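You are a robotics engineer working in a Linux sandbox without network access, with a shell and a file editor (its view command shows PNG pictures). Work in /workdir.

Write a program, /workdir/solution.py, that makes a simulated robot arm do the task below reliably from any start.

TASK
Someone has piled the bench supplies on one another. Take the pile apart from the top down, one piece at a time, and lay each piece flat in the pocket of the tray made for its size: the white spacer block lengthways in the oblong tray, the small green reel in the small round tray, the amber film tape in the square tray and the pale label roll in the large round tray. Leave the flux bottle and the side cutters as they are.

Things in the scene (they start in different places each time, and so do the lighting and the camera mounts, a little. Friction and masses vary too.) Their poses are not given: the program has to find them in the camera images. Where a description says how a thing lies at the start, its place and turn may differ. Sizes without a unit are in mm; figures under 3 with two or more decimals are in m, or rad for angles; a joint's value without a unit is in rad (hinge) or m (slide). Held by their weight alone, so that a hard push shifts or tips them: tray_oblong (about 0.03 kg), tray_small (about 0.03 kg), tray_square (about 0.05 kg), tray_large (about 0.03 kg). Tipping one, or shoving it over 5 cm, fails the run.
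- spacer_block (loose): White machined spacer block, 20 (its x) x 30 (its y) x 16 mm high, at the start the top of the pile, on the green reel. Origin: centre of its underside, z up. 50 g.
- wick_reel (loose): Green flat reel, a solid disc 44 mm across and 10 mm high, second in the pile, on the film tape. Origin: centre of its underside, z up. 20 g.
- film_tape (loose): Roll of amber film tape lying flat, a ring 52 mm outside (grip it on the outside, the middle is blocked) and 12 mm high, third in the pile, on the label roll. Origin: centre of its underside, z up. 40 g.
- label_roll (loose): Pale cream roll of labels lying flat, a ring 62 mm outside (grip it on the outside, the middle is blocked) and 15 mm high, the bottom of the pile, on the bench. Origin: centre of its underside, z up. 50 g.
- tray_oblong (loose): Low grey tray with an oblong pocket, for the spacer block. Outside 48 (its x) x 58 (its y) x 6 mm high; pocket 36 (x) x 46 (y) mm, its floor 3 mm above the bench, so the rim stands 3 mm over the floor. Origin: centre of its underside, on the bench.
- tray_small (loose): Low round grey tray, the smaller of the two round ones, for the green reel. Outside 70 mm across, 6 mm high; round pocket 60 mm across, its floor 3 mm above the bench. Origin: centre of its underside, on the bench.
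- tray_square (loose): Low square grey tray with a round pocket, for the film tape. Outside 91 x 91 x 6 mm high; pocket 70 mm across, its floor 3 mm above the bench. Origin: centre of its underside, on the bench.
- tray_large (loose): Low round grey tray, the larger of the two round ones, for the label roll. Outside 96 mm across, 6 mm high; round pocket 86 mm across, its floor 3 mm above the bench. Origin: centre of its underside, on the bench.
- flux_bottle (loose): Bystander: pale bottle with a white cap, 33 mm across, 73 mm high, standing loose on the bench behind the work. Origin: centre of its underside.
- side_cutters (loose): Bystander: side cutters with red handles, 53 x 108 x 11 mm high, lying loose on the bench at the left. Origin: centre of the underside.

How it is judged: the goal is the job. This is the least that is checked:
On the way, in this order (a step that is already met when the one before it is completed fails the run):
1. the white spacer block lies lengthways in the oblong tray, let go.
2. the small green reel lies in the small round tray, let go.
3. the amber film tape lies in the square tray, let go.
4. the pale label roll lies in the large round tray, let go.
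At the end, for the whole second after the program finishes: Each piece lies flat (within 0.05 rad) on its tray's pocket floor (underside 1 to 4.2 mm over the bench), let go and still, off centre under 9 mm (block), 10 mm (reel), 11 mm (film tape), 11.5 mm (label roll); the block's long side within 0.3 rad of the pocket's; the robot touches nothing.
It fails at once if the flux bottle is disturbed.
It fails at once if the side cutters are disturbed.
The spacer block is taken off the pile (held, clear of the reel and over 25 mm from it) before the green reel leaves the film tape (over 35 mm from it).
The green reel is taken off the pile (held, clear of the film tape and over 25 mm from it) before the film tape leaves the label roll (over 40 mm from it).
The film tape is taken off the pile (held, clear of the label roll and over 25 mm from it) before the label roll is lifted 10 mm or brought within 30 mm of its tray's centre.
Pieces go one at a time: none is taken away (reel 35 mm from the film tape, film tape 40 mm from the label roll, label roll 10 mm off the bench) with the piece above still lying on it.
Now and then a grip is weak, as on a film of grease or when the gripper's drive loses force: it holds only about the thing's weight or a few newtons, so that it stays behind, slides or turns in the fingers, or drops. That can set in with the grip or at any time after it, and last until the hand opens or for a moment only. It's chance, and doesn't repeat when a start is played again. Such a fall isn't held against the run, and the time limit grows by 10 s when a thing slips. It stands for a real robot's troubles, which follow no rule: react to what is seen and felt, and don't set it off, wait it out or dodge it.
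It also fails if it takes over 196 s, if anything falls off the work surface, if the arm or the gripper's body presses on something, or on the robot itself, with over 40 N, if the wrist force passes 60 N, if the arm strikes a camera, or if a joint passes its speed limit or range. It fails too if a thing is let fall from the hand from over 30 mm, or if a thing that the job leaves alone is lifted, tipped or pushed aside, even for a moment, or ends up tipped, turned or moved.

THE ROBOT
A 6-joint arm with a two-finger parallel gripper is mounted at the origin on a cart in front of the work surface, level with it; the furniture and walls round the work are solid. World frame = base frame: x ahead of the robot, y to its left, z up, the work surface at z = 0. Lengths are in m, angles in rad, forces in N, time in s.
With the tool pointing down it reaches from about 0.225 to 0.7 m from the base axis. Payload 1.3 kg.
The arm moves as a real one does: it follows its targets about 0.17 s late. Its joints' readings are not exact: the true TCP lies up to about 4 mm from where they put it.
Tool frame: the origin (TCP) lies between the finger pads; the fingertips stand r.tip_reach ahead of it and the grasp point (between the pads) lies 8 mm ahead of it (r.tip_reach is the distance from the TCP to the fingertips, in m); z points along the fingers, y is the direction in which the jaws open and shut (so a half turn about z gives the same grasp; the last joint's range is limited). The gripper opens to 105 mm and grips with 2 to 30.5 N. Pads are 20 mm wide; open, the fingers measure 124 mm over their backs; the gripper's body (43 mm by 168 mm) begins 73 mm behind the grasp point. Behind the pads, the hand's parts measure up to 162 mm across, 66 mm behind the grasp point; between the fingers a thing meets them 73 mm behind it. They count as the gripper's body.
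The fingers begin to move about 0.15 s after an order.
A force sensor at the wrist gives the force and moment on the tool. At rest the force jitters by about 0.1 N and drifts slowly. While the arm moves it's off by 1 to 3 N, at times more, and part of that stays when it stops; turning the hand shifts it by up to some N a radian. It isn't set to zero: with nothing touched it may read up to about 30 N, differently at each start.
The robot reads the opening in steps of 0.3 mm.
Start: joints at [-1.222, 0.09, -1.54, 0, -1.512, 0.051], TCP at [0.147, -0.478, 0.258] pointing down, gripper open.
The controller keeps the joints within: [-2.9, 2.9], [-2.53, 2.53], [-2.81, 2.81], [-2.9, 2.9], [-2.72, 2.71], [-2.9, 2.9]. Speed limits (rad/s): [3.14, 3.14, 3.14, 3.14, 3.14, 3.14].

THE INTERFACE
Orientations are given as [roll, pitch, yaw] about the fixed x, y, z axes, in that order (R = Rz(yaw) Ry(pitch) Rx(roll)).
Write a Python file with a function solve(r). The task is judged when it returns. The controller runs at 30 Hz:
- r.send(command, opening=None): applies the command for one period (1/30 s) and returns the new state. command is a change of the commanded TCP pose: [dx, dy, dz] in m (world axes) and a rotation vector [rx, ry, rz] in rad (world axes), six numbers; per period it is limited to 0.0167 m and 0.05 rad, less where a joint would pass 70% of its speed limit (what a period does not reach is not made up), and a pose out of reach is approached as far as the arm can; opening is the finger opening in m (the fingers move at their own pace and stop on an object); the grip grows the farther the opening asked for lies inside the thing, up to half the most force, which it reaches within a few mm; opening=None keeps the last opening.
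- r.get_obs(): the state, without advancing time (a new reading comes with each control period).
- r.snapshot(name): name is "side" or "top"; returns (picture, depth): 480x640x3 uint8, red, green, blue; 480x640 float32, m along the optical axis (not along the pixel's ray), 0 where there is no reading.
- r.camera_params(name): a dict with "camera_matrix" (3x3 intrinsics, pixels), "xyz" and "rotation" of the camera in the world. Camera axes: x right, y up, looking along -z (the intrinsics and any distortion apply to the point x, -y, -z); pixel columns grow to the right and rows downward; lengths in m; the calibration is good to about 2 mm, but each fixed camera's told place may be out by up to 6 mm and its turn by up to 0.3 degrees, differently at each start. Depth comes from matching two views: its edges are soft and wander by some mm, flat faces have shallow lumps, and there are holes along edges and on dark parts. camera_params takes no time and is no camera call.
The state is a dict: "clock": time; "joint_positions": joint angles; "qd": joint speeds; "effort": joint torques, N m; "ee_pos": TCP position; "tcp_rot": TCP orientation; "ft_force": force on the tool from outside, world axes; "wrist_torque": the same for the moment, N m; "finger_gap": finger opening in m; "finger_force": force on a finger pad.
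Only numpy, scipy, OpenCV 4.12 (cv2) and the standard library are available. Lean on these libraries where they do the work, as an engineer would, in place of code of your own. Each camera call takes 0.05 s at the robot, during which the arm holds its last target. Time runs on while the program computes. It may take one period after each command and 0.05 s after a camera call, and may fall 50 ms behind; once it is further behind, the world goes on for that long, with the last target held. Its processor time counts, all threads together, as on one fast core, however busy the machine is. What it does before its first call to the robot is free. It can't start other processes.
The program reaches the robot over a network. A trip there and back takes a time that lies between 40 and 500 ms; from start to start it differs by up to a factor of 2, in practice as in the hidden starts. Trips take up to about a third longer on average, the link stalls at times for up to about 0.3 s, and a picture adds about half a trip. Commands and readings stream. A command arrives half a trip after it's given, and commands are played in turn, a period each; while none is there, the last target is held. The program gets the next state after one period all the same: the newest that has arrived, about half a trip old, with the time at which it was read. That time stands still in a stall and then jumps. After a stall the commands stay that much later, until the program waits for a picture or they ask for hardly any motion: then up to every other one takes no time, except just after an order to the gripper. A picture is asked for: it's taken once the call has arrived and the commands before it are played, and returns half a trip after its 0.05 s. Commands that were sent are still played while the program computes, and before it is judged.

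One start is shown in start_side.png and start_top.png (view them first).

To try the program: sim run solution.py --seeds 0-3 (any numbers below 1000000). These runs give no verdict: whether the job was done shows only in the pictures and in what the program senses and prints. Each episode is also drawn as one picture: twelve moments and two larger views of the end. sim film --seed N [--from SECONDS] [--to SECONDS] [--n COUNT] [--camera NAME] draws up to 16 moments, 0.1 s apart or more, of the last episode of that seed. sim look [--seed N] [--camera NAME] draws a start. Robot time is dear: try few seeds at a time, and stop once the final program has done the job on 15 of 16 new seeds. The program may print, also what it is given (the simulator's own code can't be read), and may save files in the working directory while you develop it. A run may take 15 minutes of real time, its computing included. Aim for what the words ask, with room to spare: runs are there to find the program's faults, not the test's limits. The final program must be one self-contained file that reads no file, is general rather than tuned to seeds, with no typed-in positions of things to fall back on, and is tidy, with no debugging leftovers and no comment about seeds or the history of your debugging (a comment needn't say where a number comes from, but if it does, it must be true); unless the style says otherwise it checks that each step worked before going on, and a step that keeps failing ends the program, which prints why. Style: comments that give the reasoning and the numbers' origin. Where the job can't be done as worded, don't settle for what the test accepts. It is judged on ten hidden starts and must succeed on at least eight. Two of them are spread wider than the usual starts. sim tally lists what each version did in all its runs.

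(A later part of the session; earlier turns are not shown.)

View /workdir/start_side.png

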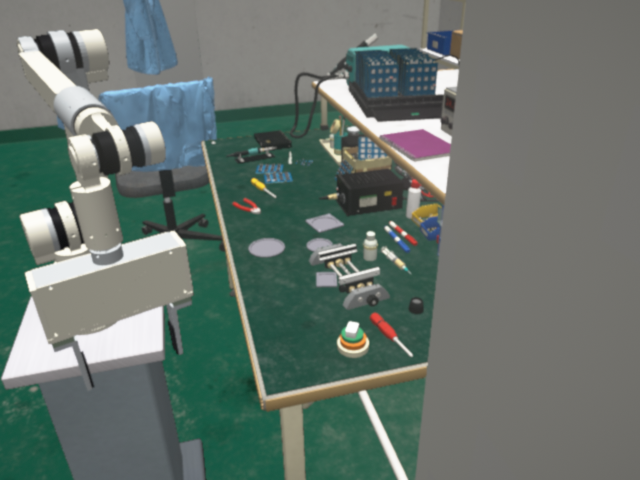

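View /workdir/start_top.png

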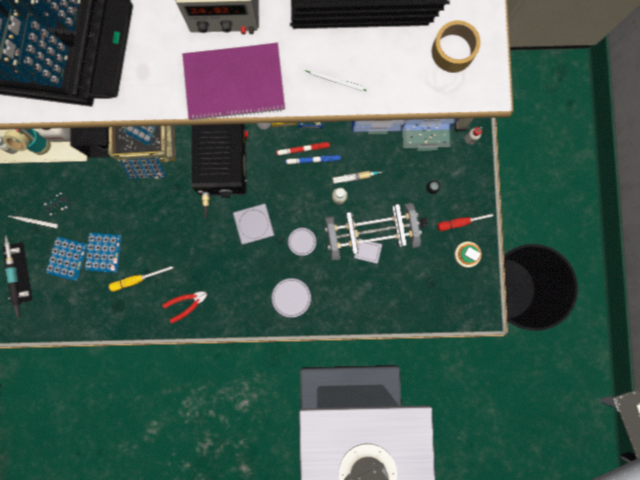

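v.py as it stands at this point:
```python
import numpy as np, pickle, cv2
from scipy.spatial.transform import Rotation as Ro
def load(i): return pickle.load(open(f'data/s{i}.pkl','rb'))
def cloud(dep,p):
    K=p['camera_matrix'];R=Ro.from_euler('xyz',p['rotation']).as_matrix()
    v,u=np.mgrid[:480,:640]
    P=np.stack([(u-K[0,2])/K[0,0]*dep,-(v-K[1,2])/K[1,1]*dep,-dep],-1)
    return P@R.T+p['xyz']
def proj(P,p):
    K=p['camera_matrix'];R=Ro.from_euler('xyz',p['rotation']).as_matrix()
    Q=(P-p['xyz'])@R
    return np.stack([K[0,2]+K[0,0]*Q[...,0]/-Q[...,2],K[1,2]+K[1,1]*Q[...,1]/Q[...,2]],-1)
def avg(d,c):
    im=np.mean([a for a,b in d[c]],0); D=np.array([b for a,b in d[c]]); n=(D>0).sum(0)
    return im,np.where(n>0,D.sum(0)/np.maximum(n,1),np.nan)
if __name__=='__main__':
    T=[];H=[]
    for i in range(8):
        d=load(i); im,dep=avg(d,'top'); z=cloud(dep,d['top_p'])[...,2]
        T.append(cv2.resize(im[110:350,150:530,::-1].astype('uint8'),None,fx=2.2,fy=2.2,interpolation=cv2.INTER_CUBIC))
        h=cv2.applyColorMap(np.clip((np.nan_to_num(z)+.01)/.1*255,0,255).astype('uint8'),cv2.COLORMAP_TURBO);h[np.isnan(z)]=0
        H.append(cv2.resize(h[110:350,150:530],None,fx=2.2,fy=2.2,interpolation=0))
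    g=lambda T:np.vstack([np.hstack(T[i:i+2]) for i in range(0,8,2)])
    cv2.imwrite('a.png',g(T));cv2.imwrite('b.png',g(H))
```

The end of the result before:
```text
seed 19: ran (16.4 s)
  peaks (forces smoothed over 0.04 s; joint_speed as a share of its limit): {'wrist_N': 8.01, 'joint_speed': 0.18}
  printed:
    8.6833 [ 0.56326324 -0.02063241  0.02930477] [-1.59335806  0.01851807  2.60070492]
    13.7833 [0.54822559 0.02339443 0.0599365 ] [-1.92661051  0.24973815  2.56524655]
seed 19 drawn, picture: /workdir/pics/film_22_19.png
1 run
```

```bash
cd /workdir; cat > v5.py <<'E'
from v import *
for s in range(8,56,1):
    im=cv2.imread(f'data/look{s}.png')[160:335,165:500,::-1].astype('f4');R,G,B=im.transpose(2,0,1)
    g=(G>105)&(G>R+35)&(G>B+20);a=(R-B>90)&(G>.45*R)&(G<.8*R)
    bl=lambda m:cv2.blur(m.astype('f4'),(21,21));u,v=cv2.minMaxLoc(cv2.GaussianBlur(bl(g)*bl(a),(0,0),3))[3]
    Y,X=np.mgrid[:175,:335];r=np.hypot(X-u,Y-v)
    top=lambda m,c,n:np.median(im[m][np.argsort(-c[m])[:n]],0).astype(int)
    t=cv2.erode(((R>85)&(R>.85*G)).astype('u1'),np.ones((13,13)))>0
    m=cv2.erode(((R<.85*G)).astype('u1'),np.ones((7,7)))>0
    if s%2 or s in(20,24): print(s,'blk',top(r<8,B,40),'reel',top(r<10,G-R,40),'tape',top(r<14,R-B,40),'lab',top((r>11)&(r<15),G,40),'tray',np.median(im[t],0),'mat',np.median(im[m],0),top(m,R,300))
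from scipy.optimize import least_squares
d=pickle.load(open('data/g4120449.pkl','rb'));q=np.array([o['joint_positions'] for _,_,o in d['log']]);P=np.array([o['ee_pos'] for _,_,o in d['log']])
r=np.sqrt(P[:,0]**2+P[:,1]**2-.0255**2);a=q[:,1];b=q[:,1]-q[:,2];A=np.c_[np.sin(a),np.cos(a),np.sin(b),np.cos(b),a*0+1]
print(np.linalg.lstsq(A,r)[0],np.linalg.lstsq(A,P[:,2])[0])
d=load(27);P=cloud(avg(d,'top')[1],d['top_p']);m=(P[...,2]>.085)&(P[...,0]>.5)&(abs(P[...,1]-.3)<.1);print(P[m][:,0].min(),np.median(P[m&(P[...,0]<.76)][:,2]));m=(P[...,2]>.15)&(P[...,0]>.5)&(abs(P[...,1])<.1);print(P[m][:,0].min(),np.median(P[m][:,2]))
E
python3 v5.py
```

```text
9 blk [241 239 240] reel [ 55 146  98] tape [188 117  56] lab [209 190 158] tray [210. 208. 213.] mat [28. 60. 50.] [51 72 63]
11 blk [252 251 251] reel [ 68 171 114] tape [226 145  66] lab [230 216 180] tray [142. 144. 153.] mat [33. 65. 54.] [57 79 70]
13 blk [242 241 240] reel [ 65 148  99] tape [200 139  75] lab [214 202 170] tray [168. 167. 177.] mat [35. 64. 54.] [55 76 67]
15 blk [238 237 237] reel [ 61 144  98] tape [201 143  88] lab [210 191 158] tray [210. 210. 216.] mat [36. 63. 53.] [55 74 66]
17 blk [240 240 243] reel [ 58 148 103] tape [184 122  66] lab [219 202 187] tray [162. 161. 156.] mat [35. 65. 55.] [55 77 68]
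19 blk [244 243 245] reel [ 65 155 105] tape [210 146  83] lab [219 201 169] tray [173. 171. 174.] mat [33. 64. 54.] [54 76 68]
20 blk [235 234 231] reel [ 69 150 102] tape [179 121  67] lab [205 192 157] tray [132. 132. 135.] mat [40. 73. 61.] [66 89 78]
21 blk [242 240 239] reel [ 60 144  97] tape [190 120  59] lab [215 197 167] tray [168. 170. 171.] mat [34. 62. 52.] [57 75 68]
23 blk [253 252 250] reel [ 72 171 110] tape [232 155  76] lab [235 219 178] tray [166. 159. 159.] mat [33. 65. 53.] [56 77 66]
24 blk [242 241 239] reel [ 63 148  97] tape [204 143  81] lab [206 190 156] tray [213. 216. 225.] mat [30. 60. 50.] [51 72 63]
25 blk [238 237 238] reel [ 66 146 101] tape [203 136  77] lab [204 184 154] tray [160. 153. 158.] mat [36. 63. 54.] [55 74 67]
27 blk [250 250 249] reel [ 72 165 110] tape [226 153  78] lab [224 208 172] tray [173. 178. 186.] mat [32. 67. 56.] [55 80 70]
29 blk [249 247 246] reel [ 68 158 106] tape [206 141  83] lab [220 201 171] tray [168. 164. 164.] mat [31. 65. 53.] [55 78 68]
31 blk [243 241 243] reel [ 65 149 101] tape [205 130  68] lab [210 190 156] tray [202. 192. 198.] mat [29. 60. 51.] [50 71 64]
33 blk [246 244 241] reel [ 63 153  99] tape [218 149  85] lab [222 206 167] tray [140.  148.5 157. ] mat [31. 62. 50.] [53 74 63]
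35 blk [237 238 240] reel [ 62 147 102] tape [200 146  91] lab [206 195 166] tray [162. 163. 163.] mat [38. 65. 56.] [58 79 71]
37 blk [243 240 237] reel [ 61 147  95] tape [206 134  62] lab [211 196 158] tray [172. 176. 180.] mat [29. 60. 48.] [51 72 61]
39 blk [241 241 241] reel [ 58 149  99] tape [203 147  86] lab [212 199 167] tray [183. 184. 190.] mat [28. 60. 49.] [49 71 63]
41 blk [250 248 248] reel [ 72 167 112] tape [205 135  78] lab [232 223 191] tray [174. 176. 180.] mat [42. 71. 60.] [72 89 82]
43 blk [241 241 243] reel [ 60 150 101] tape [211 141  73] lab [219 204 169] tray [202. 199. 199.] mat [28. 60. 51.] [50 73 65]
45 blk [251 251 250] reel [ 75 174 113] tape [231 158  81] lab [234 218 174] tray [156. 158. 163.] mat [33. 65. 53.] [56 78 68]
47 blk [249 246 245] reel [ 66 156 103] tape [213 135  67] lab [228 214 178] tray [201. 208. 214.] mat [32. 64. 52.] [55 76 66]
49 blk [244 241 241] reel [ 69 150 101] tape [209 135  69] lab [221 203 171] tray [165. 169. 174.] mat [36. 64. 54.] [56 76 67]
51 blk [241 241 242] reel [ 64 149 100] tape [203 139  73] lab [206 185 154] tray [214. 211. 218.] mat [28. 60. 50.] [50 72 64]
53 blk [251 250 249] reel [ 69 172 115] tape [220 160  94] lab [234 226 196] tray [164. 163. 168.] mat [33. 67. 55.] [57 79 70]
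55 blk [243 242 242] reel [ 66 149  99] tape [205 144  81] lab [220 209 177] tray [187. 194. 196.] mat [29. 60. 50.] [51 72 63]
[ 0.32841302  0.00173236  0.47640999 -0.00194562 -0.00784661] [-3.79381448e-06  3.28686362e-01  1.06323015e-04  4.70479235e-01
 -4.20694933e-02]
0.6862899960931692 0.09060854611873004
0.8098177696046864 0.19765009227310437
```

```bash
cd /workdir; cat > solution.py <<'E'
"""Take a pile of bench supplies apart and lay each piece in its own tray.

1. Find the pile, the trays and the clutter in the overhead camera.
2. Tie that camera to the arm by looking at the hand, and find the bench by
   touch. Uncorrected, the two disagree by about 10 mm, and the tightest
   pockets leave 8 mm.
3. Where something overhangs a pocket, draw the tray out just far enough.
4. For each piece: grip, carry, set down by touch, then look at the result.
   A piece that slipped or lies badly is found afresh and moved again.

Units are m, rad, N and s. A thing's pose is (x, y, yaw). The hand always points
down, and its pose is (x, y, height of the fingertips over the bench, yaw).
"""
from collections import namedtuple

import cv2
import numpy as np
from scipy import ndimage
from scipy.optimize import least_squares
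from scipy.spatial.transform import Rotation

Shape = namedtuple("Shape", "name size height round")
Job = namedtuple("Job", "piece tray pocket tolerance channel")
Found = namedtuple("Found", "pose base")  # base: height of the underside


def box(name, x, y, height=0.0):
    return Shape(name, (x, y), height, False)


def disc(name, diameter, height=0.0):
    return Shape(name, (diameter, diameter), height, True)


# Top of the pile first; sizes are from the task. Each tolerance is 2.5 mm or
# more inside the pocket's play, so a piece within it is not on the rim. The
# channel is a mix of R, G, B in which the piece outshines whatever it lies on.
JOBS = (
    Job(box("spacer block", 0.020, 0.030, 0.016), box("oblong tray", 0.048, 0.058, 0.006),
        box("pocket", 0.036, 0.046), 0.0045, (0.5, 0.0, 0.5)),
    Job(disc("green reel", 0.044, 0.010), disc("small round tray", 0.070, 0.006),
        disc("pocket", 0.060), 0.0055, (-1.0, 1.2, 0.0)),
    Job(disc("film tape", 0.052, 0.012), box("square tray", 0.091, 0.091, 0.006),
        disc("pocket", 0.070), 0.0065, (1.0, 0.0, -1.0)),
    Job(disc("label roll", 0.062, 0.015), disc("large round tray", 0.096, 0.006),
        disc("pocket", 0.086), 0.0075, (1.0, 0.5, -1.0)),
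)
BLOCK, REEL, TAPE, LABELS = JOBS
TURN_TOLERANCE = 0.15  # half of what the task allows the block
FLOOR, RIM = 0.003, 0.006  # heights in a tray, from the task
MAX_DRAW = 0.042  # the task forbids moving a tray by more than 50 mm

# The hand. Sizes are from the task unless marked as measured.
MAX_OPENING = 0.105
PAD_WIDTH = 0.020
FINGER_THICKNESS = 0.0095  # (124 - 105) / 2
BODY = box("gripper body", 0.043, 0.168)
BODY_BOTTOM = 0.077  # over the fingertips: 66 + 11 mm
BODY_TOP = 0.1605  # over the fingertips, measured in the depth image
GRIP_HEIGHT = 0.004  # tips over the underside: they miss the piece below and a 3 mm rim
PICK_PLAY = 0.016  # opening beyond the piece's width, going down round it
RELEASE_PLAY = 0.008  # and letting go
SQUEEZE = 0.010  # asked for inside the piece: full grip, and the gap shows a loss

RATE = 30
TRAVEL_SPEED = 0.30
CARRY_SPEED = 0.18  # slow enough that a dropped piece stays near where it fell
VERTICAL_SPEED = 0.12
TURN_SPEED = 1.4  # the controller cuts steps short at 2.2 rad/s
TOUCH_FORCE = 3.0  # the reading was seen to jitter by 0.3 N while creeping
ATTEMPTS = 5

# Maps of the bench cover the arm's reach ahead of the cart, in cells a little
# finer than the overhead camera's 2.5 mm pixels.
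CELL = 0.002
GRID = np.stack(np.meshgrid(np.arange(0.20, 0.87, CELL), np.arange(-0.55, 0.70, CELL),
                            indexing="ij"), axis=-1)
PARK_X = 0.25  # with the hand over the cart, the arm hides none of the bench
PARK_HEIGHT = 0.10  # fingertips well over the 73 mm bottle


class Failure(Exception):
    """A step that cannot be done; the message says why."""


# ------------------------------------------------------------------ geometry

def wrap(angle, period=2 * np.pi):
    return (angle + period / 2) % period - period / 2


def turn(points, angle):
    c, s = np.cos(angle), np.sin(angle)
    return np.asarray(points) @ np.array([[c, s], [-s, c]])


def bearing(xy):
    return np.arctan2(xy[..., 1], xy[..., 0])


def outside(shape, pose, points):
    """How far points lie outside a shape's outline; negative inside."""
    local = turn(points - np.asarray(pose[:2]), -pose[2])
    if shape.round:
        return np.hypot(local[..., 0], local[..., 1]) - shape.size[0] / 2
    return np.maximum(abs(local[..., 0]) - shape.size[0] / 2,
                      abs(local[..., 1]) - shape.size[1] / 2)


def outline(shape, corner_gap=0.0):
    """Points round a shape in its own frame, and their outward normals."""
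    half = np.array(shape.size) / 2
    if shape.round:
        angles = np.linspace(0, 2 * np.pi, 48, endpoint=False)
        normals = np.c_[np.cos(angles), np.sin(angles)]
        return normals * half, normals
    normals = np.repeat([(1.0, 0.0), (-1.0, 0.0), (0.0, 1.0), (0.0, -1.0)], 16, axis=0)
    along = np.tile(np.linspace(-1, 1, 16), 4)[:, None] * normals[:, ::-1]
    return normals * half + along * (half - corner_gap), normals


def fingers(opening):
    return box("fingers", PAD_WIDTH, opening + 2 * FINGER_THICKNESS)


def cells(points):
    """Map indices of points; those beyond the map fall on its border."""
    index = np.rint((points - GRID[0, 0]) / CELL).astype(int)
    return tuple(np.clip(index[..., k], 0, GRID.shape[k] - 1) for k in (0, 1))


def distance_to(mask):
    """Map of the distance to the nearest marked cell."""
    steps = cv2.distanceTransform((~mask).astype(np.uint8), cv2.DIST_L2, cv2.DIST_MASK_5)
    return np.minimum(steps * CELL, 1.0)


# -------------------------------------------------------------------- vision

class Camera:
    """The overhead camera, with a pose that calibration corrects."""

    def __init__(self, params):
        matrix = np.asarray(params["camera_matrix"])
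        self.focal, self.centre = matrix.diagonal()[:2], matrix[:2, 2]
        self.position = np.array(params["xyz"], float)
        # Flipping y and z gives the usual right, down, forward axes.
        self.axes = Rotation.from_euler("xyz", params["rotation"]).as_matrix() * (1, -1, -1)

    def correct(self, rotvec, pivot, shift):
        """Move all that is seen: turn it about the pivot, then shift it."""
        matrix = Rotation.from_rotvec(rotvec).as_matrix()
        self.position = matrix @ (self.position - pivot) + pivot + shift
        self.axes = matrix @ self.axes

    def pixels(self, xy, z):
        local = (xy - self.position[:2]) @ self.axes[:2] + (z - self.position[2]) * self.axes[2]
        return (local[..., :2] / local[..., 2:] * self.focal + self.centre).astype(np.float32)

    def cloud(self, depth):
        rows, columns = np.indices(depth.shape)
        rays = np.dstack([(np.dstack([columns, rows]) - self.centre) / self.focal,
                          np.ones(depth.shape)])
        return (rays * depth[..., None]) @ self.axes.T + self.position

    def along_ray(self, xy, z, new_z):
        """Where a point seen at height z lies if its height is really new_z."""
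        scale = (self.position[2] - new_z) / (self.position[2] - z)
        return self.position[:2] + (xy - self.position[:2]) * scale


class View:
    """An overhead picture with each pixel's height, averaged over some shots."""

    def __init__(self, camera, shots):
        self.camera = camera
        self.colour = np.mean([picture for picture, _ in shots], axis=0, dtype=np.float32)
        depths = np.array([depth for _, depth in shots])
        depth = depths.sum(axis=0) / np.maximum((depths > 0).sum(axis=0), 1)
        nearest = ndimage.distance_transform_edt(depth == 0, return_distances=False,
                                                 return_indices=True)
        self.depth = depth[tuple(nearest)]  # holes take the nearest reading
        self.height = camera.cloud(self.depth)[..., 2].astype(np.float32)

    def sample(self, image, xy, z):
        """The image's values at a 2-D array of points at height z."""
        return cv2.remap(image.astype(np.float32), self.camera.pixels(xy, z), None,
                         cv2.INTER_LINEAR)

    def mat(self):
        """Pixels of the dark green mat: its red was seen up to 72, a tray's from 130."""
        red, green, _ = cv2.split(self.colour)
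        return (red < 0.85 * green) & (green < 125)

    def coloured_like(self, job):
        """Pixels with a piece's colour. Typical values seen: block (245, 243, 242),
        reel (65, 155, 100), tape (205, 135, 70), labels (220, 205, 170)."""
        red, green, blue = cv2.split(self.colour)
        if job is BLOCK:
            return (red > 222) & (abs(red - blue) < 14)
        if job is REEL:
            return (green > 105) & (green > red + 40) & (green > blue + 20)
        if job is TAPE:
            return (red > blue + 80) & (green > 0.45 * red) & (green < 0.8 * red)
        return (red > 160) & (red > blue + 14) & (green > 0.85 * red)

    def fit_edges(self, image, shape, pose, z, reach):
        """Refine a pose to a fraction of a pixel on the outline at height z.

        Along each normal the edge is the steepest fall of the image within
        `reach`. Stretches hidden by something higher are left out. Blur makes
        bright things look larger, so the size may give a little too. Returns
        the pose and the share of the outline that agrees within 1.5 mm.
        """
        points, normals = outline(shape, corner_gap=0.004)
        offsets = np.arange(-reach - 0.002, reach + 0.0021, 0.00025)
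        window = abs(offsets) <= reach
        lever = points[:, 0] * normals[:, 1] - points[:, 1] * normals[:, 0]
        pose = np.array(pose, float)
        for _ in range(3):
            outward = turn(normals, pose[2])
            probes = ((turn(points, pose[2]) + pose[:2])[:, None]
                      + outward[:, None] * offsets[:, None])
            fall = -ndimage.gaussian_filter1d(self.sample(image, probes, z), 4, order=1)[:, window]
            edge = offsets[window][fall.argmax(axis=1)]
            seen = ((self.sample(self.height, probes, z).max(axis=1) < z + 0.03)
                    & (fall.max(axis=1) > 0.5) & (abs(edge) < reach - 0.0003))
            if seen.sum() < 8:
                return pose, 0.0
            rows = np.c_[outward, lever, np.ones(len(lever))][seen]
            fit = least_squares(lambda p: np.r_[rows @ p - edge[seen], p * (0.1, 0.1, 0.001, 0.5)],
                                np.zeros(4), loss="cauchy", f_scale=0.0007)
            pose += fit.x[:3]
        return pose, np.sum(abs(fit.fun[:-4]) < 0.0015) / len(points)


def match(evidence, shape, angles=None, ring=np.inf):
    """Best (score, pose) of a shape on a map of +1 for, -1 against, 0 unknown.

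    The template wants evidence inside the outline (only its outer `ring`, if
    given) and none in a 6 mm band round it. A perfect match scores 1.
    """
    if angles is None:
        angles = [0.0] if shape.round else np.radians(np.arange(0, 180, 10))
    half = int((np.hypot(*shape.size) / 2 + 0.01) / CELL)
    local = np.moveaxis(np.mgrid[-half:half + 1, -half:half + 1], 0, -1) * CELL
    results = []
    for angle in angles:
        distance = outside(shape, (0, 0, angle), local)
        inner = (distance < 0) & (distance > -ring)
        band = (distance > 0.001) & (distance < 0.007)
        template = (inner / inner.sum() - band / band.sum()) / 2
        scores = cv2.matchTemplate(evidence, template.astype(np.float32), cv2.TM_CCORR)
        _, score, _, (column, row) = cv2.minMaxLoc(scores)
        results.append((score, np.r_[GRID[row + half, column + half], angle]))
    return max(results, key=lambda result: result[0])


def level_camera(view):
    """Correct the camera's height and tilt so that the mat lies at z = 0."""
    points = view.camera.cloud(view.depth)[view.mat() & (abs(view.height) < 0.02)][::11]
    if len(points) < 500:
        raise Failure("the bench is not in view")
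    pivot = np.r_[points[:, :2].mean(axis=0), 0]
    rows = np.c_[points[:, :2] - pivot[:2], np.ones(len(points))]
    slope_x, slope_y, level = least_squares(lambda p: rows @ p - points[:, 2], np.zeros(3),
                                            loss="cauchy", f_scale=0.002).x
    view.camera.correct((-slope_y, slope_x, 0), pivot, (0, 0, -level))


def find_bench(view):
    """Map of the bench top: the hull of the largest patch of mat at z = 0."""
    mat = view.sample(view.mat() & (abs(view.height) < 0.01), GRID, 0.0) > 0.5
    contours, _ = cv2.findContours(mat.astype(np.uint8), cv2.RETR_EXTERNAL,
                                   cv2.CHAIN_APPROX_SIMPLE)
    hull = cv2.convexHull(max(contours, key=cv2.contourArea))
    return cv2.fillConvexPoly(np.zeros(mat.shape, np.uint8), hull, 1) > 0


def find_trays(view, bench):
    """Poses of the four empty trays: flat grey shapes, perhaps partly covered."""
    red, green, blue = cv2.split(view.colour)
    grey = (red > 85) & (red > 0.85 * green) & (abs(red - blue) < 35)
    votes = np.where(abs(view.height) > 0.011, -0.1, np.where(grey, 1.0, -1.0))
    evidence = view.sample(votes, GRID, RIM)
    evidence[~bench] = -1
    trays = {}
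    # Largest first, each erased once found: a small template also fits part of a large tray.
    for job in sorted(JOBS, key=lambda job: -job.tray.size[0]):
        score, pose = match(evidence, job.tray)
        trays[job], share = view.fit_edges(red, job.tray, pose, RIM, 0.005)
        if score < 0.5 or share < 0.3:
            raise Failure(f"cannot find the {job.tray.name}")
        evidence[outside(job.tray, trays[job], GRID) < 0.003] = -1
    return trays


def find_pile(view, bench):
    """Centre of the pile: the place where green and amber meet well over the bench."""
    raised = view.height > 0.015
    green, amber = (cv2.GaussianBlur(view.sample(view.coloured_like(job) & raised, GRID, 0.03),
                                     (0, 0), 0.02 / CELL) for job in (REEL, TAPE))
    _, score, _, (column, row) = cv2.minMaxLoc(np.sqrt(green * amber) * bench)
    if score < 0.04:
        raise Failure("cannot find the pile")
    return GRID[row, column]


def find_hand(view, hand):
    """Where the camera sees the hand, by the white top of its body; None if unsure."""
    z = hand[2] + BODY_TOP
    votes = np.where(view.height > z + 0.02, 0.0, np.where(view.height > z - 0.02, 1.0, -1.0))
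    evidence = view.sample(votes, GRID, z)
    # The stated camera and joint errors add up to less than 25 mm.
    evidence[outside(BODY, hand[[0, 1, 3]], GRID) > 0.025] = -1
    _, pose = match(evidence, BODY, [hand[3]])
    pose, share = view.fit_edges(view.colour[..., 0], BODY, pose, z, 0.006)
    sure = share > 0.35 and abs(pose[2] - hand[3]) < 0.04
    return pose[:2] if sure else None


class Scene:
    """What is known of the bench: trays, pieces and a height map of the clutter."""

    def __init__(self, view):
        self.first = view
        self.bench = find_bench(view)
        self.trays = find_trays(view, self.bench)
        self.pile = find_pile(view, self.bench)
        # The widest piece's radius, plus the blur of the depth image.
        self.pile_area = np.linalg.norm(GRID - self.pile, axis=-1) < 0.045
        self.pieces = {}
        missing = self.update(view)
        if missing:
            raise Failure(f"cannot find the {missing[0].piece.name} in the pile")
        self.from_edge = distance_to(~self.bench)
        self.clutter = self.map_clutter(view)

    def map_clutter(self, view):
        """Height of everything that must not be touched; 0 where the bench is free."""
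        # Over 9 mm is clear of the trays' rims and of the lumps in the depth.
        solid = ndimage.binary_propagation(cv2.blur(view.height, (3, 3)) > 0.011,
                                           mask=view.height > 0.009)
        points = view.camera.cloud(view.depth)[solid]
        heights = np.zeros(GRID.shape[:2], np.float32)
        # Depth flattens thin things: a rod touched at 29 mm read 15 mm.
        np.maximum.at(heights, cells(points[:, :2]), np.maximum(points[:, 2], 0.03))
        heights = ndimage.grey_closing(heights, size=2)
        # The cutters are too low for that, so add all that joins on to a red handle.
        red, green, _ = cv2.split(view.colour)
        things = ((view.sample(red, GRID, RIM) > 100) & (self.from_edge > 0.004)
                  & (distance_to(self.tray_map()) > 0.004) & ~self.pile_area)
        handles = things & (view.sample(red > 2.2 * green, GRID, RIM) > 0.5)
        tools = ndimage.binary_propagation(handles, mask=things)
        heights[tools] = np.maximum(heights[tools], 0.03)
        heights[self.pile_area] = 0
        # Anything short of the bench is the robot itself.
        heights[GRID[..., 0] < GRID[self.bench][:, 0].min()] = 0
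        return heights

    def tray_map(self, without=None):
        return np.any([outside(job.tray, pose, GRID) < 0 for job, pose in self.trays.items()
                       if job is not without], axis=0)

    def obstacles(self, without=None):
        """Height map of the clutter and the pieces."""
        heights = self.clutter.copy()
        for job, found in self.pieces.items():
            if job is not without:
                covered = outside(job.piece, found.pose, GRID) < 0
                heights[covered] = np.maximum(heights[covered], found.base + job.piece.height)
        return heights

    def update(self, view):
        """Find the pieces afresh; returns the jobs whose piece is not to be seen."""
        # A piece is in the pile or where the picture has changed, which rules
        # out clutter of the same colour.
        change = abs(view.colour - self.first.colour).max(axis=2)
        where = (self.pile_area | (view.sample(change, GRID, 0.02) > 12)) & self.bench
        where = distance_to(ndimage.binary_opening(where)) < 0.008
        missing = []
        for job in reversed(JOBS):  # bottom first, as a piece's height depends on those below
            found = self.find_piece(view, job, where)
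            if found is None:
                missing.append(job)
            else:
                self.pieces[job] = found
        return missing

    def find_piece(self, view, job, where):
        piece = job.piece
        guess = 0.03  # about halfway up the pile; put right once the height is known
        likely = view.coloured_like(job) & (view.height > 0.002) & (view.height < 0.09)
        evidence = 2 * view.sample(likely, GRID, guess) * where - 1
        # Only the outer 4 mm of a disc shows from under the next piece.
        score, pose = match(evidence, piece, ring=0.004 if piece.round else np.inf)
        if score < 0.25:
            return None
        base = self.support(view, job, pose, guess)
        pose[:2] = view.camera.along_ray(pose[:2], guess, base + piece.height)
        pose, share = view.fit_edges(view.colour @ np.float32(job.channel), piece, pose,
                                     base + piece.height, 0.004)
        return Found(pose, base) if share > 0.3 else None

    def support(self, view, job, pose, z):
        """Height of a piece's underside, the piece being seen at `pose` at height z.

        Depth is good to a few mm only, so it just chooses among the known
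        heights of what lies there. If none fits, the piece is propped on
        something, and the depth itself has to do.
        """
        face = turn(outline(job.piece)[0], pose[2])[None] * (0.7 if job.piece.round else 0.3)
        seen = np.median(view.sample(view.height, face + pose[:2], z)) - job.piece.height
        centre = view.camera.along_ray(pose[:2], z, seen + job.piece.height)
        on_tray = any(outside(other.tray, tray, centre) < job.piece.size[1] / 2
                      for other, tray in self.trays.items())
        levels = [FLOOR if on_tray else 0.0]
        levels += [found.base + other.piece.height for other, found in self.pieces.items()
                   if other is not job and outside(other.piece, found.pose, centre) < 0
                   and found.base < seen - 0.005]
        if job not in self.pieces:  # first sight: the pile is whole
            return max(levels)
        before = self.pieces[job]
        if np.linalg.norm(view.camera.along_ray(pose[:2], z, before.base + job.piece.height)
                          - before.pose[:2]) < 0.008:
            return before.base  # it has stayed put, perhaps still under other pieces
        level = min(levels, key=lambda level: abs(level - seen))
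        return level if abs(level - seen) < 0.005 else max(seen, levels[0])

    def refresh_trays(self, view):
        """Follow trays that have been nudged."""
        for job, pose in self.trays.items():
            pose, share = view.fit_edges(view.colour[..., 2], job.tray, pose, RIM, 0.006)
            if share > 0.4:
                self.trays[job] = pose

    def misfit(self, job):
        """How far a piece is from its pocket's centre, and how far it is turned."""
        error = self.pieces[job].pose - self.trays[job]
        return np.linalg.norm(error[:2]), 0.0 if job.piece.round else abs(wrap(error[2], np.pi))

    def seated(self, job):
        offset, twist = self.misfit(job)
        return offset < job.tolerance and twist < TURN_TOLERANCE


# ------------------------------------------------------------------ planning

class Room:
    """Sideways clearance of the hand lowered to a given fingertip height."""

    def __init__(self, heights, tip_height):
        self.low = distance_to(heights > tip_height - 0.001)
        self.high = distance_to(heights > tip_height + BODY_BOTTOM - 0.004)
        self.near_miss = distance_to(heights > tip_height + BODY_BOTTOM - 0.018)

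    @staticmethod
    def least(distances, shape, xy, yaw):
        points = np.asarray(xy)[..., None, :] + turn(outline(shape)[0], yaw)
        return distances[cells(points)].min(axis=-1)

    def clearance(self, xy, yaw, shapes):
        """Least gap round the body and round the shapes at the fingertips."""
        return np.min([self.least(self.low, shape, xy, yaw) for shape in shapes]
                      + [self.least(self.high, BODY, xy, yaw)], axis=0)

    def merit(self, xy, yaw, opening):
        """Clearance up to an ample 20 mm, with a bonus for not skimming over the bottle."""
        return (min(self.clearance(xy, yaw, [fingers(opening)]), 0.02)
                + 0.4 * min(self.least(self.near_miss, BODY, xy, yaw), 0.015))


def grips(job):
    """Ways to hold a piece: (hand's turn against it, its shape in the hand's frame)."""
    piece = job.piece
    if piece.round:
        return [(angle, piece) for angle in np.radians(np.arange(0, 180, 10))]
    return [(np.pi / 2, piece._replace(size=piece.size[::-1])), (0.0, piece)]


def easy_yaw(xy, yaw):
    """Of two yaws half a turn apart, the one nearer the middle of the last joint's range."""
    return bearing(xy) + wrap(yaw - bearing(xy), np.pi)


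def plan_grip(scene, job, heights):
    """The (pick yaw, place yaw, width) that leaves the hand most room at both ends."""
    (start, base), goal = scene.pieces[job], scene.trays[job]
    options = grips(job)

    def rate(room, pose, play):
        yaws = np.array([easy_yaw(pose, pose[2] + angle) for angle, _ in options])
        merits = np.array([room.merit(pose[:2], yaw, held.size[1] + play)
                           for yaw, (_, held) in zip(yaws, options)])
        return yaws, merits - 0.0005 * abs(yaws - bearing(pose))

    pick_room = Room(np.maximum(heights, RIM * scene.tray_map() - 0.0005), base + GRIP_HEIGHT)
    pick_yaws, pick_merits = rate(pick_room, start, PICK_PLAY)
    place_yaws, place_merits = rate(Room(heights, FLOOR + GRIP_HEIGHT), goal, RELEASE_PLAY)
    if job.piece.round:
        pick, place = pick_merits.argmax(), place_merits.argmax()
    else:  # one grip serves both ends; the long faces give the pads more to hold
        pick = place = (np.minimum(pick_merits, place_merits) + (0.002, 0)).argmax()
    return pick_yaws[pick], place_yaws[place], options[pick][1].size[1]


def plan_route(scene, heights, start, goal, radius, loaded):
    """Hand poses from over `start` to over `goal`, clear of the height map.

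    `radius` covers the fingers and what they hold. With a piece in hand, the
    route is the best of a family of bowed curves: short, low and away from
    other things and the bench's edge, so that a drop does no harm.
    """
    def highest_within(reach):
        size = 2 * int(reach / (3 * CELL) + 1) + 1
        coarse = ndimage.maximum_filter(heights, 3)[::3, ::3]
        grown = cv2.dilate(coarse, cv2.getStructuringElement(cv2.MORPH_ELLIPSE, (size, size)))
        return grown[tuple(index // 3 for index in cells(curves))]

    t = np.linspace(0, 1, 60)[:, None]
    line = start + (goal - start) * t
    sideways = turn((0.0, 1.0), bearing(goal - start))
    bows = np.linspace(-0.3, 0.3, 13) if loaded else [0.0]
    curves = np.array([line[:, :2] + 3 * t * (1 - t) * (a * (1 - t) + b * t) * sideways
                       for a in bows for b in bows])
    below = highest_within(radius + 0.01)
    needed = np.maximum(np.maximum(below, RIM), highest_within(0.1) - BODY_BOTTOM) + 0.022
    steps = np.linalg.norm(np.diff(curves, axis=1, prepend=curves[:, :1]), axis=-1)
    risk = (1 + 100 * below + 30 * highest_within(radius + 0.035)
            + 200 * np.maximum(0.075 - scene.from_edge[cells(curves)], 0)
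            + 500 * np.maximum(np.linalg.norm(curves, axis=-1) - 0.68, 0))  # reach is 0.7 m
    best = (risk * steps).sum(axis=1).argmin()
    # Climb and sink no steeper than 1 in 2, so that the arm's lag cuts no corner.
    along = steps[best].cumsum()
    z = (needed[best] - 0.5 * abs(along[:, None] - along)).max(axis=1)
    if not loaded:
        z[:] = max(z.max(), goal[2], PARK_HEIGHT)
    return np.c_[curves[best], z, line[:, 3]]


def plan_draw(scene, job, origin):
    """How to draw a tray from under an overhang, or None if its pocket is free.

    The shut fingertips go into the pocket and pull on its rim. Returns where
    they start, where they end, and the hand's yaw. `origin` is where the tray
    first stood.
    """
    tray = scene.trays[job]
    room = Room(scene.clutter, FLOOR + GRIP_HEIGHT)

    def clearance(xy):
        return np.max([room.clearance(xy, tray[2] + angle,
                                      [held, fingers(held.size[1] + RELEASE_PLAY)])
                       for angle, held in grips(job)], axis=0)

    present = clearance(tray[:2])
    if present > 0.0035:  # the map's blurred edges add a margin of their own
        return None
    goals = GRID[::2, ::2][np.linalg.norm(GRID[::2, ::2] - origin[:2], axis=-1) < MAX_DRAW]
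    gaps = clearance(goals)
    lengths = np.linalg.norm(goals - tray[:2], axis=-1)
    heights = scene.obstacles()
    hook_room = Room(heights, FLOOR)
    # What overhangs the tray now it can slide under; anything else is in its way.
    gap = outside(job.tray, tray, GRID)
    in_the_way = GRID[((heights > 0) | scene.tray_map(without=job)) & (gap > 0.004) & (gap < 0.1)]
    reaches = np.arange(0, 0.045, 0.0005)
    for k in np.argsort(0.1 * lengths - np.minimum(gaps, 0.009)):
        if gaps[k] < present + 0.002 or lengths[k] < 0.004:
            continue
        if np.any(outside(job.tray, np.r_[goals[k], tray[2]], in_the_way) < 0):
            continue
        way = (goals[k] - tray[:2]) / lengths[k]
        yaw = easy_yaw(tray, bearing(way) + np.pi / 2)
        spots = tray[:2] + reaches[:, None] * way
        tips = spots[:, None] + turn(outline(fingers(0))[0], yaw)
        at_rim = spots[outside(job.pocket, tray, tips).max(axis=1) < 0][-1]
        start, end = at_rim - 0.002 * way, at_rim + lengths[k] * way
        if hook_room.clearance(np.linspace(start, end, 8), yaw, [fingers(0)]).min() > 0.001:
            return start, end, yaw
    if present > 0:  # tight, but open
        return None
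    raise Failure(f"the {job.tray.name} is covered and cannot be drawn clear within 5 cm")


# -------------------------------------------------------------------- motion

class Arm:
    """Smooth moves, moves by touch and the grip, on top of r.send."""

    def __init__(self, r):
        self.r = r
        self.state = r.get_obs()
        self.bench_level = r.tip_reach  # the TCP's reading with the tips on the bench
        self.target = np.r_[self.position(), self.state["tcp_rot"][2]]
        self.opening = MAX_OPENING

    def position(self):
        return self.state["ee_pos"] - np.array([0, 0, self.bench_level])

    def step(self, target):
        dx, dy, dz, dyaw = target - self.target
        self.state = self.r.send([dx, dy, dz, 0.0, 0.0, dyaw], self.opening)
        self.target = np.array(target)

    def wait(self, seconds, until=lambda: False):
        """Hold still, by the robot's clock, so that a stalled link doesn't count."""
        self.step(self.target)
        end = self.state["clock"] + seconds
        while self.state["clock"] < end and not until():
            self.step(self.target)

    def settle(self):
        """Wait for the arm to arrive, and take up any shortfall in the next move."""
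        def shortfall():
            return np.linalg.norm(self.position() - self.target[:3])

        self.wait(0.4)
        self.wait(2.0, lambda: shortfall() < 0.003 and max(abs(self.state["qd"])) < 0.008)
        if shortfall() > 0.015:
            raise Failure(f"the arm cannot get to {np.round(self.target[:3], 3)}")
        self.target = np.r_[self.position(),
                            self.target[3] + wrap(self.state["tcp_rot"][2] - self.target[3])]

    def follow(self, path, speed, loaded=False):
        """Run through hand poses. If loaded, brake and return False on losing the piece."""
        path = np.vstack([self.target, path])
        change = np.diff(path, axis=0)
        wrist = change[:, 3] - np.diff(bearing(path))
        times = np.r_[0, np.maximum(np.linalg.norm(change[:, :3], axis=1) / speed,
                                    abs(wrist) / TURN_SPEED).cumsum()]
        # Ease the progress, not the path, so that the route keeps its shape.
        pace = np.convolve(np.ones(int(times[-1] * RATE) + 1), np.hanning(14)[1:-1])
        for time in pace.cumsum() / pace.sum() * times[-1]:
            move = np.array([np.interp(time, times, column) for column in path.T]) - self.target
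            if loaded and not self.holding():
                for share in (0.8, 0.6, 0.4, 0.2):
                    self.step(self.target + share * move)
                return False
            self.step(self.target + move)
        return True

    def move_to_height(self, z, loaded=False):
        return self.follow(np.r_[self.target[:2], z, self.target[3]], VERTICAL_SPEED, loaded)

    def resting_force(self):
        readings = []
        for _ in range(4):
            self.step(self.target)
            readings.append(self.state["ft_force"])
        return np.mean(readings, axis=0)

    def feel_down(self, xy, lowest, expected=-np.inf):
        """Lower the tips at xy until they touch (True) or reach `lowest` (False).

        The arm was measured at about 10 N/mm, and news of a touch comes late.
        So the target never leads the reading by more than 3 mm, or 1.5 mm near
        the height where a touch is expected: that bounds the force however
        slow the link is.
        """
        rest = self.resting_force()[2]
        end = self.state["clock"] + 3 + (self.target[2] - lowest) / 0.0015
        while self.state["clock"] < end:
            z = self.position()[2]
            if self.state["ft_force"][2] - rest > TOUCH_FORCE:
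                break
            if z < lowest + 0.0005:
                return False
            lead = np.clip(0.4 * (z - expected), 0.0015, 0.003)
            goal = np.r_[xy, max(z - lead, lowest - 0.0002), self.target[3]]
            self.step(self.target + np.clip(goal - self.target, -0.0003, 0.0003))
        self.step(np.r_[self.target[:2], self.position()[2], self.target[3]])  # stop pressing
        return True

    def set_fingers(self, opening):
        """Move the fingers and wait until they get there or squeeze something."""
        closing = opening < self.state["finger_gap"]
        self.opening = opening
        self.wait(2.0, lambda: abs(self.state["finger_gap"] - opening) < 0.0015
                  or (closing and self.state["finger_force"] > 8))
        self.wait(0.15)

    def holding(self):
        """Something keeps the fingers from closing to the opening asked for."""
        return self.state["finger_gap"] > self.opening + 0.003


# ------------------------------------------------------------------ the task

class Worker:
    """The steps of the job, each with its check."""

    def __init__(self, r):
        self.r = r
        self.arm = Arm(r)
        self.camera = Camera(r.camera_params("top"))
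        shots = [r.snapshot("top") for _ in range(3)]
        level_camera(View(self.camera, shots))
        self.scene = Scene(View(self.camera, shots))

    def view(self, count=1):
        return View(self.camera, [self.r.snapshot("top") for _ in range(count)])

    def travel(self, goal, carrying=None):
        """Rise, then cross to over the goal. False if a carried piece is lost."""
        arm, loaded = self.arm, carrying is not None
        radius = np.hypot(*fingers(max(arm.opening, arm.state["finger_gap"])).size) / 2
        route = plan_route(self.scene, self.scene.obstacles(without=carrying), arm.target,
                           goal, radius, loaded)
        if not loaded:  # from a high start, come down on the way
            route[:, 2] = np.maximum(route[:, 2],
                                     np.linspace(arm.target[2], route[-1, 2], len(route)))
        return (arm.move_to_height(route[0, 2], loaded)
                and arm.follow(route, CARRY_SPEED if loaded else TRAVEL_SPEED, loaded))

    def approach(self, goal, carrying=None):
        """Travel to the goal and come straight down to it."""
        if not self.travel(goal, carrying):
            return False
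        self.arm.wait(0.2)  # the arm's lag, so that it comes down plumb
        arrived = self.arm.follow(goal, VERTICAL_SPEED, carrying is not None)
        self.arm.settle()
        return arrived

    def step_back(self):
        """Take the arm out of the picture, and take one."""
        self.travel(np.r_[PARK_X, np.clip(self.arm.target[1], -0.15, 0.15), PARK_HEIGHT, 0.0])
        self.arm.settle()
        return self.view(2)

    def calibrate_camera(self):
        """Show the camera the hand across the work, and fit a shift and a turn."""
        places = np.array([self.scene.pile] + [pose[:2] for pose in self.scene.trays.values()])
        places = places[places[:, 1].argsort()]
        told, seen = [], []
        for xy in places[[0, 2, 4, 3, 1]]:  # right, middle, left; the rest are spares
            # With the body pointing along the arm, both its ends show past the wrist.
            self.travel(np.r_[xy, PARK_HEIGHT, bearing(xy) - np.pi / 2])
            self.arm.settle()
            found = find_hand(self.view(), self.arm.target)
            if found is not None:
                told.append(self.arm.target[:2])
                seen.append(found)
            if len(seen) < 3:
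                continue
            pivot = np.mean(seen, axis=0)
            fit = least_squares(
                lambda p: (turn(seen - pivot, p[2]) + pivot + p[:2] - told).ravel(),
                np.zeros(3), loss="soft_l1", f_scale=0.001)
            if np.sum(np.linalg.norm(fit.fun.reshape(-1, 2), axis=1) < 0.002) >= 3:
                self.camera.correct((0, 0, fit.x[2]), np.r_[pivot, 0], np.r_[fit.x[:2], 0])
                self.scene = Scene(self.scene.first)
                return
        raise Failure("cannot match the camera's view of the hand to the arm's readings")

    def calibrate_height(self):
        """Touch bare bench near the pile: 4 mm of error is too much for a 10 mm reel."""
        arm, scene = self.arm, self.scene
        heights = scene.obstacles()
        free = ((distance_to(scene.tray_map()) > 0.025) & (distance_to(heights > 0) > 0.035)
                & (distance_to(heights > 0.062) > 0.1) & (scene.from_edge > 0.03))
        if not free.any():
            raise Failure("there is no free spot at which to touch the bench")
        xy = GRID[free][np.linalg.norm(GRID[free] - scene.pile, axis=1).argmin()]
        arm.opening = 0.0
        self.approach(np.r_[xy, 0.007, bearing(xy)])
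        if not arm.feel_down(xy, -0.007, expected=0.002):
            raise Failure("the fingers did not meet the bench")
        level = arm.position()[2]
        arm.bench_level += level
        arm.target[2] -= level
        arm.move_to_height(PARK_HEIGHT)

    def uncover(self, job):
        """Draw a tray out until its pocket can be reached from above."""
        arm, scene = self.arm, self.scene
        origin = scene.trays[job]
        for _ in range(ATTEMPTS):
            plan = plan_draw(scene, job, origin)
            if plan is None:
                return
            start, end, yaw = plan
            arm.opening = 0.0
            self.approach(np.r_[start, self.feel_from(start, yaw, [fingers(0)], RIM + 0.003), yaw])
            if arm.feel_down(start, 0.0, expected=FLOOR) and arm.target[2] < RIM + 0.002:
                self.pull(end)
            scene.trays = find_trays(self.step_back(), scene.bench)
            moved = np.linalg.norm((scene.trays[job] - origin)[:2])
            print(f"{job.tray.name}: drawn {moved * 1000:.0f} mm to free its pocket")
        raise Failure(f"the {job.tray.name} will not come clear")

    def pull(self, end):
        """Slide the tips to `end`, just off the pocket's floor; stop if the tray jams."""
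        arm = self.arm
        arm.move_to_height(arm.target[2] + 0.0008)
        arm.wait(0.4)
        rest = arm.resting_force()
        count = int(np.linalg.norm(end - arm.target[:2]) / 0.012 * RATE) + 2  # at 12 mm/s
        for target in np.linspace(arm.target, np.r_[end, arm.target[2:]], count):
            arm.step(target)
            if np.linalg.norm(arm.state["ft_force"] - rest) > 6:  # a tray weighs 0.5 N at most
                break
        else:
            arm.wait(0.5)
        # Back off the rim, so that rising does not tip the tray.
        back = turn((0.002, 0.0), bearing(self.pull_start - end))
        arm.follow(np.r_[arm.position()[:2] + back, arm.target[2:]], VERTICAL_SPEED)

    def feel_from(self, xy, yaw, shapes, height):
        """Where going by touch begins: at `height`, or higher if clutter is close."""
        while (height < PARK_HEIGHT and Room(self.scene.clutter, height - GRIP_HEIGHT - 0.002)
               .clearance(xy, yaw, shapes) < 0.005):
            height += 0.006
        return height

    def move_piece(self, job):
        """One try at taking a piece to its tray. Returns what went wrong, or None."""
        arm, scene, piece = self.arm, self.scene, job.piece
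        (start, base), goal = scene.pieces[job], scene.trays[job][:2]
        pick_yaw, place_yaw, width = plan_grip(scene, job, scene.obstacles(without=job))

        arm.opening = width + PICK_PLAY
        top = base + piece.height
        height = self.feel_from(start[:2], pick_yaw, [fingers(arm.opening)], top + 0.004)
        self.approach(np.r_[start[:2], height, pick_yaw])
        if arm.feel_down(start[:2], base + GRIP_HEIGHT):
            if arm.target[2] > top - 0.003:
                return "the fingers met something on the way down"
            arm.move_to_height(arm.target[2] + 0.001)
        arm.set_fingers(width - SQUEEZE)

        # A piece that has slid hangs lower, at most by the length that was gripped.
        seat = FLOOR + GRIP_HEIGHT
        height = self.feel_from(goal, place_yaw, [piece, fingers(width)], seat + piece.height - 0.002)
        trouble = None
        if not arm.holding():
            trouble = "the fingers closed on nothing"
        elif not self.approach(np.r_[goal, height, place_yaw], carrying=job):
            trouble = "it slipped from the fingers"
        else:
            arm.feel_down(goal, seat - 0.003, expected=seat)
            arm.wait(0.15)
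        arm.set_fingers(width + RELEASE_PLAY)
        return trouble

    def seat(self, job):
        """Move a piece until the camera shows it in its pocket."""
        scene, name = self.scene, job.piece.name
        for _ in range(ATTEMPTS):
            trouble = self.move_piece(job)
            view = self.step_back()
            scene.refresh_trays(view)
            if job in scene.update(view):
                self.arm.wait(1.0)  # it may still be rolling
                if job in scene.update(self.view(3)):
                    raise Failure(f"lost sight of the {name}")
            offset, twist = scene.misfit(job)
            print(f"{name}: {trouble or 'set down'}; "
                  f"{offset * 1000:.1f} mm and {twist:.2f} rad from its place")
            if scene.seated(job):
                return
        raise Failure(f"the {name} is not in its tray after {ATTEMPTS} tries")

    def run(self):
        self.calibrate_camera()
        self.calibrate_height()
        for job in JOBS:
            self.uncover(job)
        for job in JOBS:
            self.seat(job)
        for job in JOBS:  # a dropped piece may have knocked one that was done
            if not self.scene.seated(job):
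                self.seat(job)


def solve(r):
    cv2.setNumThreads(1)  # the processor time of every thread counts
    try:
        Worker(r).run()
        print("Done: all four pieces lie in their trays.")
    except Failure as failure:
        print(f"Stopped: {failure}.")
E
python3 - <<'E'
s=open('/workdir/solution.py').read()
s=s.replace("""        back = turn((0.002, 0.0), bearing(self.pull_start - end))
""","").replace("""        rest = arm.resting_force()
        count""","""        rest = arm.resting_force()
        back = turn((0.002, 0.0), bearing(arm.target[:2] - end))
        count""")
open('/workdir/solution.py','w').write(s)
E
cat > off.py <<'E'
import solution as S, numpy as np, cv2, pickle, time
np.set_printoptions(precision=3,suppress=True,linewidth=170);cv2.setNumThreads(1)
L=[]
m=S.match
def mm(*a,**k): r=m(*a,**k);L.append('%.2f'%r[0]);return r
S.match=mm;f=S.View.fit_edges
def ff(*a): r=f(*a);L[-1]+='/%.2f'%r[1];return r
S.View.fit_edges=ff
def draw(sc,v,plans=()):
    im=cv2.resize(v.sample(v.colour,S.GRID,.006)[...,::-1].astype('u1'),None,fx=2,fy=2,interpolation=2)
    def poly(sh,p,c,z=.006):
        q=v.camera.along_ray(S.turn(S.outline(sh)[0],p[2])+p[:2],z,.006);q=(((q-S.GRID[0,0])/S.CELL*2+.5)[:,::-1]*16).astype('i4');cv2.polylines(im,[cv2.convexHull(q)],1,c,1,16,4)
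    for j in S.JOBS: poly(j.tray,sc.trays[j],(0,0,255));poly(j.piece,sc.pieces[j].pose,(255,0,0),sc.pieces[j].base+j.piece.height)
    for sh,p in plans: poly(sh,p,(0,255,255))
    cv2.drawContours(im,cv2.findContours(cv2.resize((sc.clutter>0).astype('u1'),None,fx=2,fy=2,interpolation=0),1,1)[0],-1,(255,0,255))
    return im[110:570,180:1000][::-1,::-1]
if __name__=='__main__':
  T=[]
  for s in (0,12,19,20,54,53,47,27,18,37,24,55,1,2,3,4,5,6,7,33):
    d=pickle.load(open(f'data/s{s}.pkl','rb'));L.clear();t=time.process_time()
    c=S.Camera(d['top_p']);S.level_camera(S.View(c,d['top']));v=S.View(c,d['top'])
    try:
        sc=S.Scene(v);t1=time.process_time();P=[]
        print(s,*L,'t%.2f'%(t1-t),np.array([sc.pieces[j].base for j in S.JOBS]))
        for j in S.JOBS:
            p=S.plan_draw(sc,j,sc.trays[j])
            if p: print('   draw',j.tray.name,p[1]-p[0],time.process_time()-t1);P+=[(S.fingers(0),np.r_[q,p[2]]) for q in p[:2]]
            else: a,b,w=S.plan_grip(sc,j,sc.obstacles(j));P.append((S.fingers(w+.008),np.r_[sc.trays[j][:2],b]))
    except S.Failure as e: print(s,e,L)
    T.append(draw(sc,v,P))
  cv2.imwrite('a.png',np.vstack([np.hstack(T[i:i+2]) for i in range(0,10,2)]))
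  d=pickle.load(open('data/g4120449.pkl','rb'));c=S.Camera(d['top_p']);S.level_camera(S.View(c,d['top']))
  for o,t,_ in d['shots']:
    h=np.r_[o['ee_pos']-[0,0,.019],o['tcp_rot'][2]];L.clear();p=S.find_hand(S.View(c,[t]),h);print(h,L,p is not None and (p-h[:2])*1e3)
E
python3 off.py
```

```text
0 cannot find the small round tray ['0.97/1.00', '0.85/0.95', '0.73/0.29']
Traceback (most recent call last):
  File "/workdir/off.py", line 30, in <module>
    T.append(draw(sc,v,P))
                  ^^
NameError: name 'sc' is not defined. Did you mean: 's'?
```

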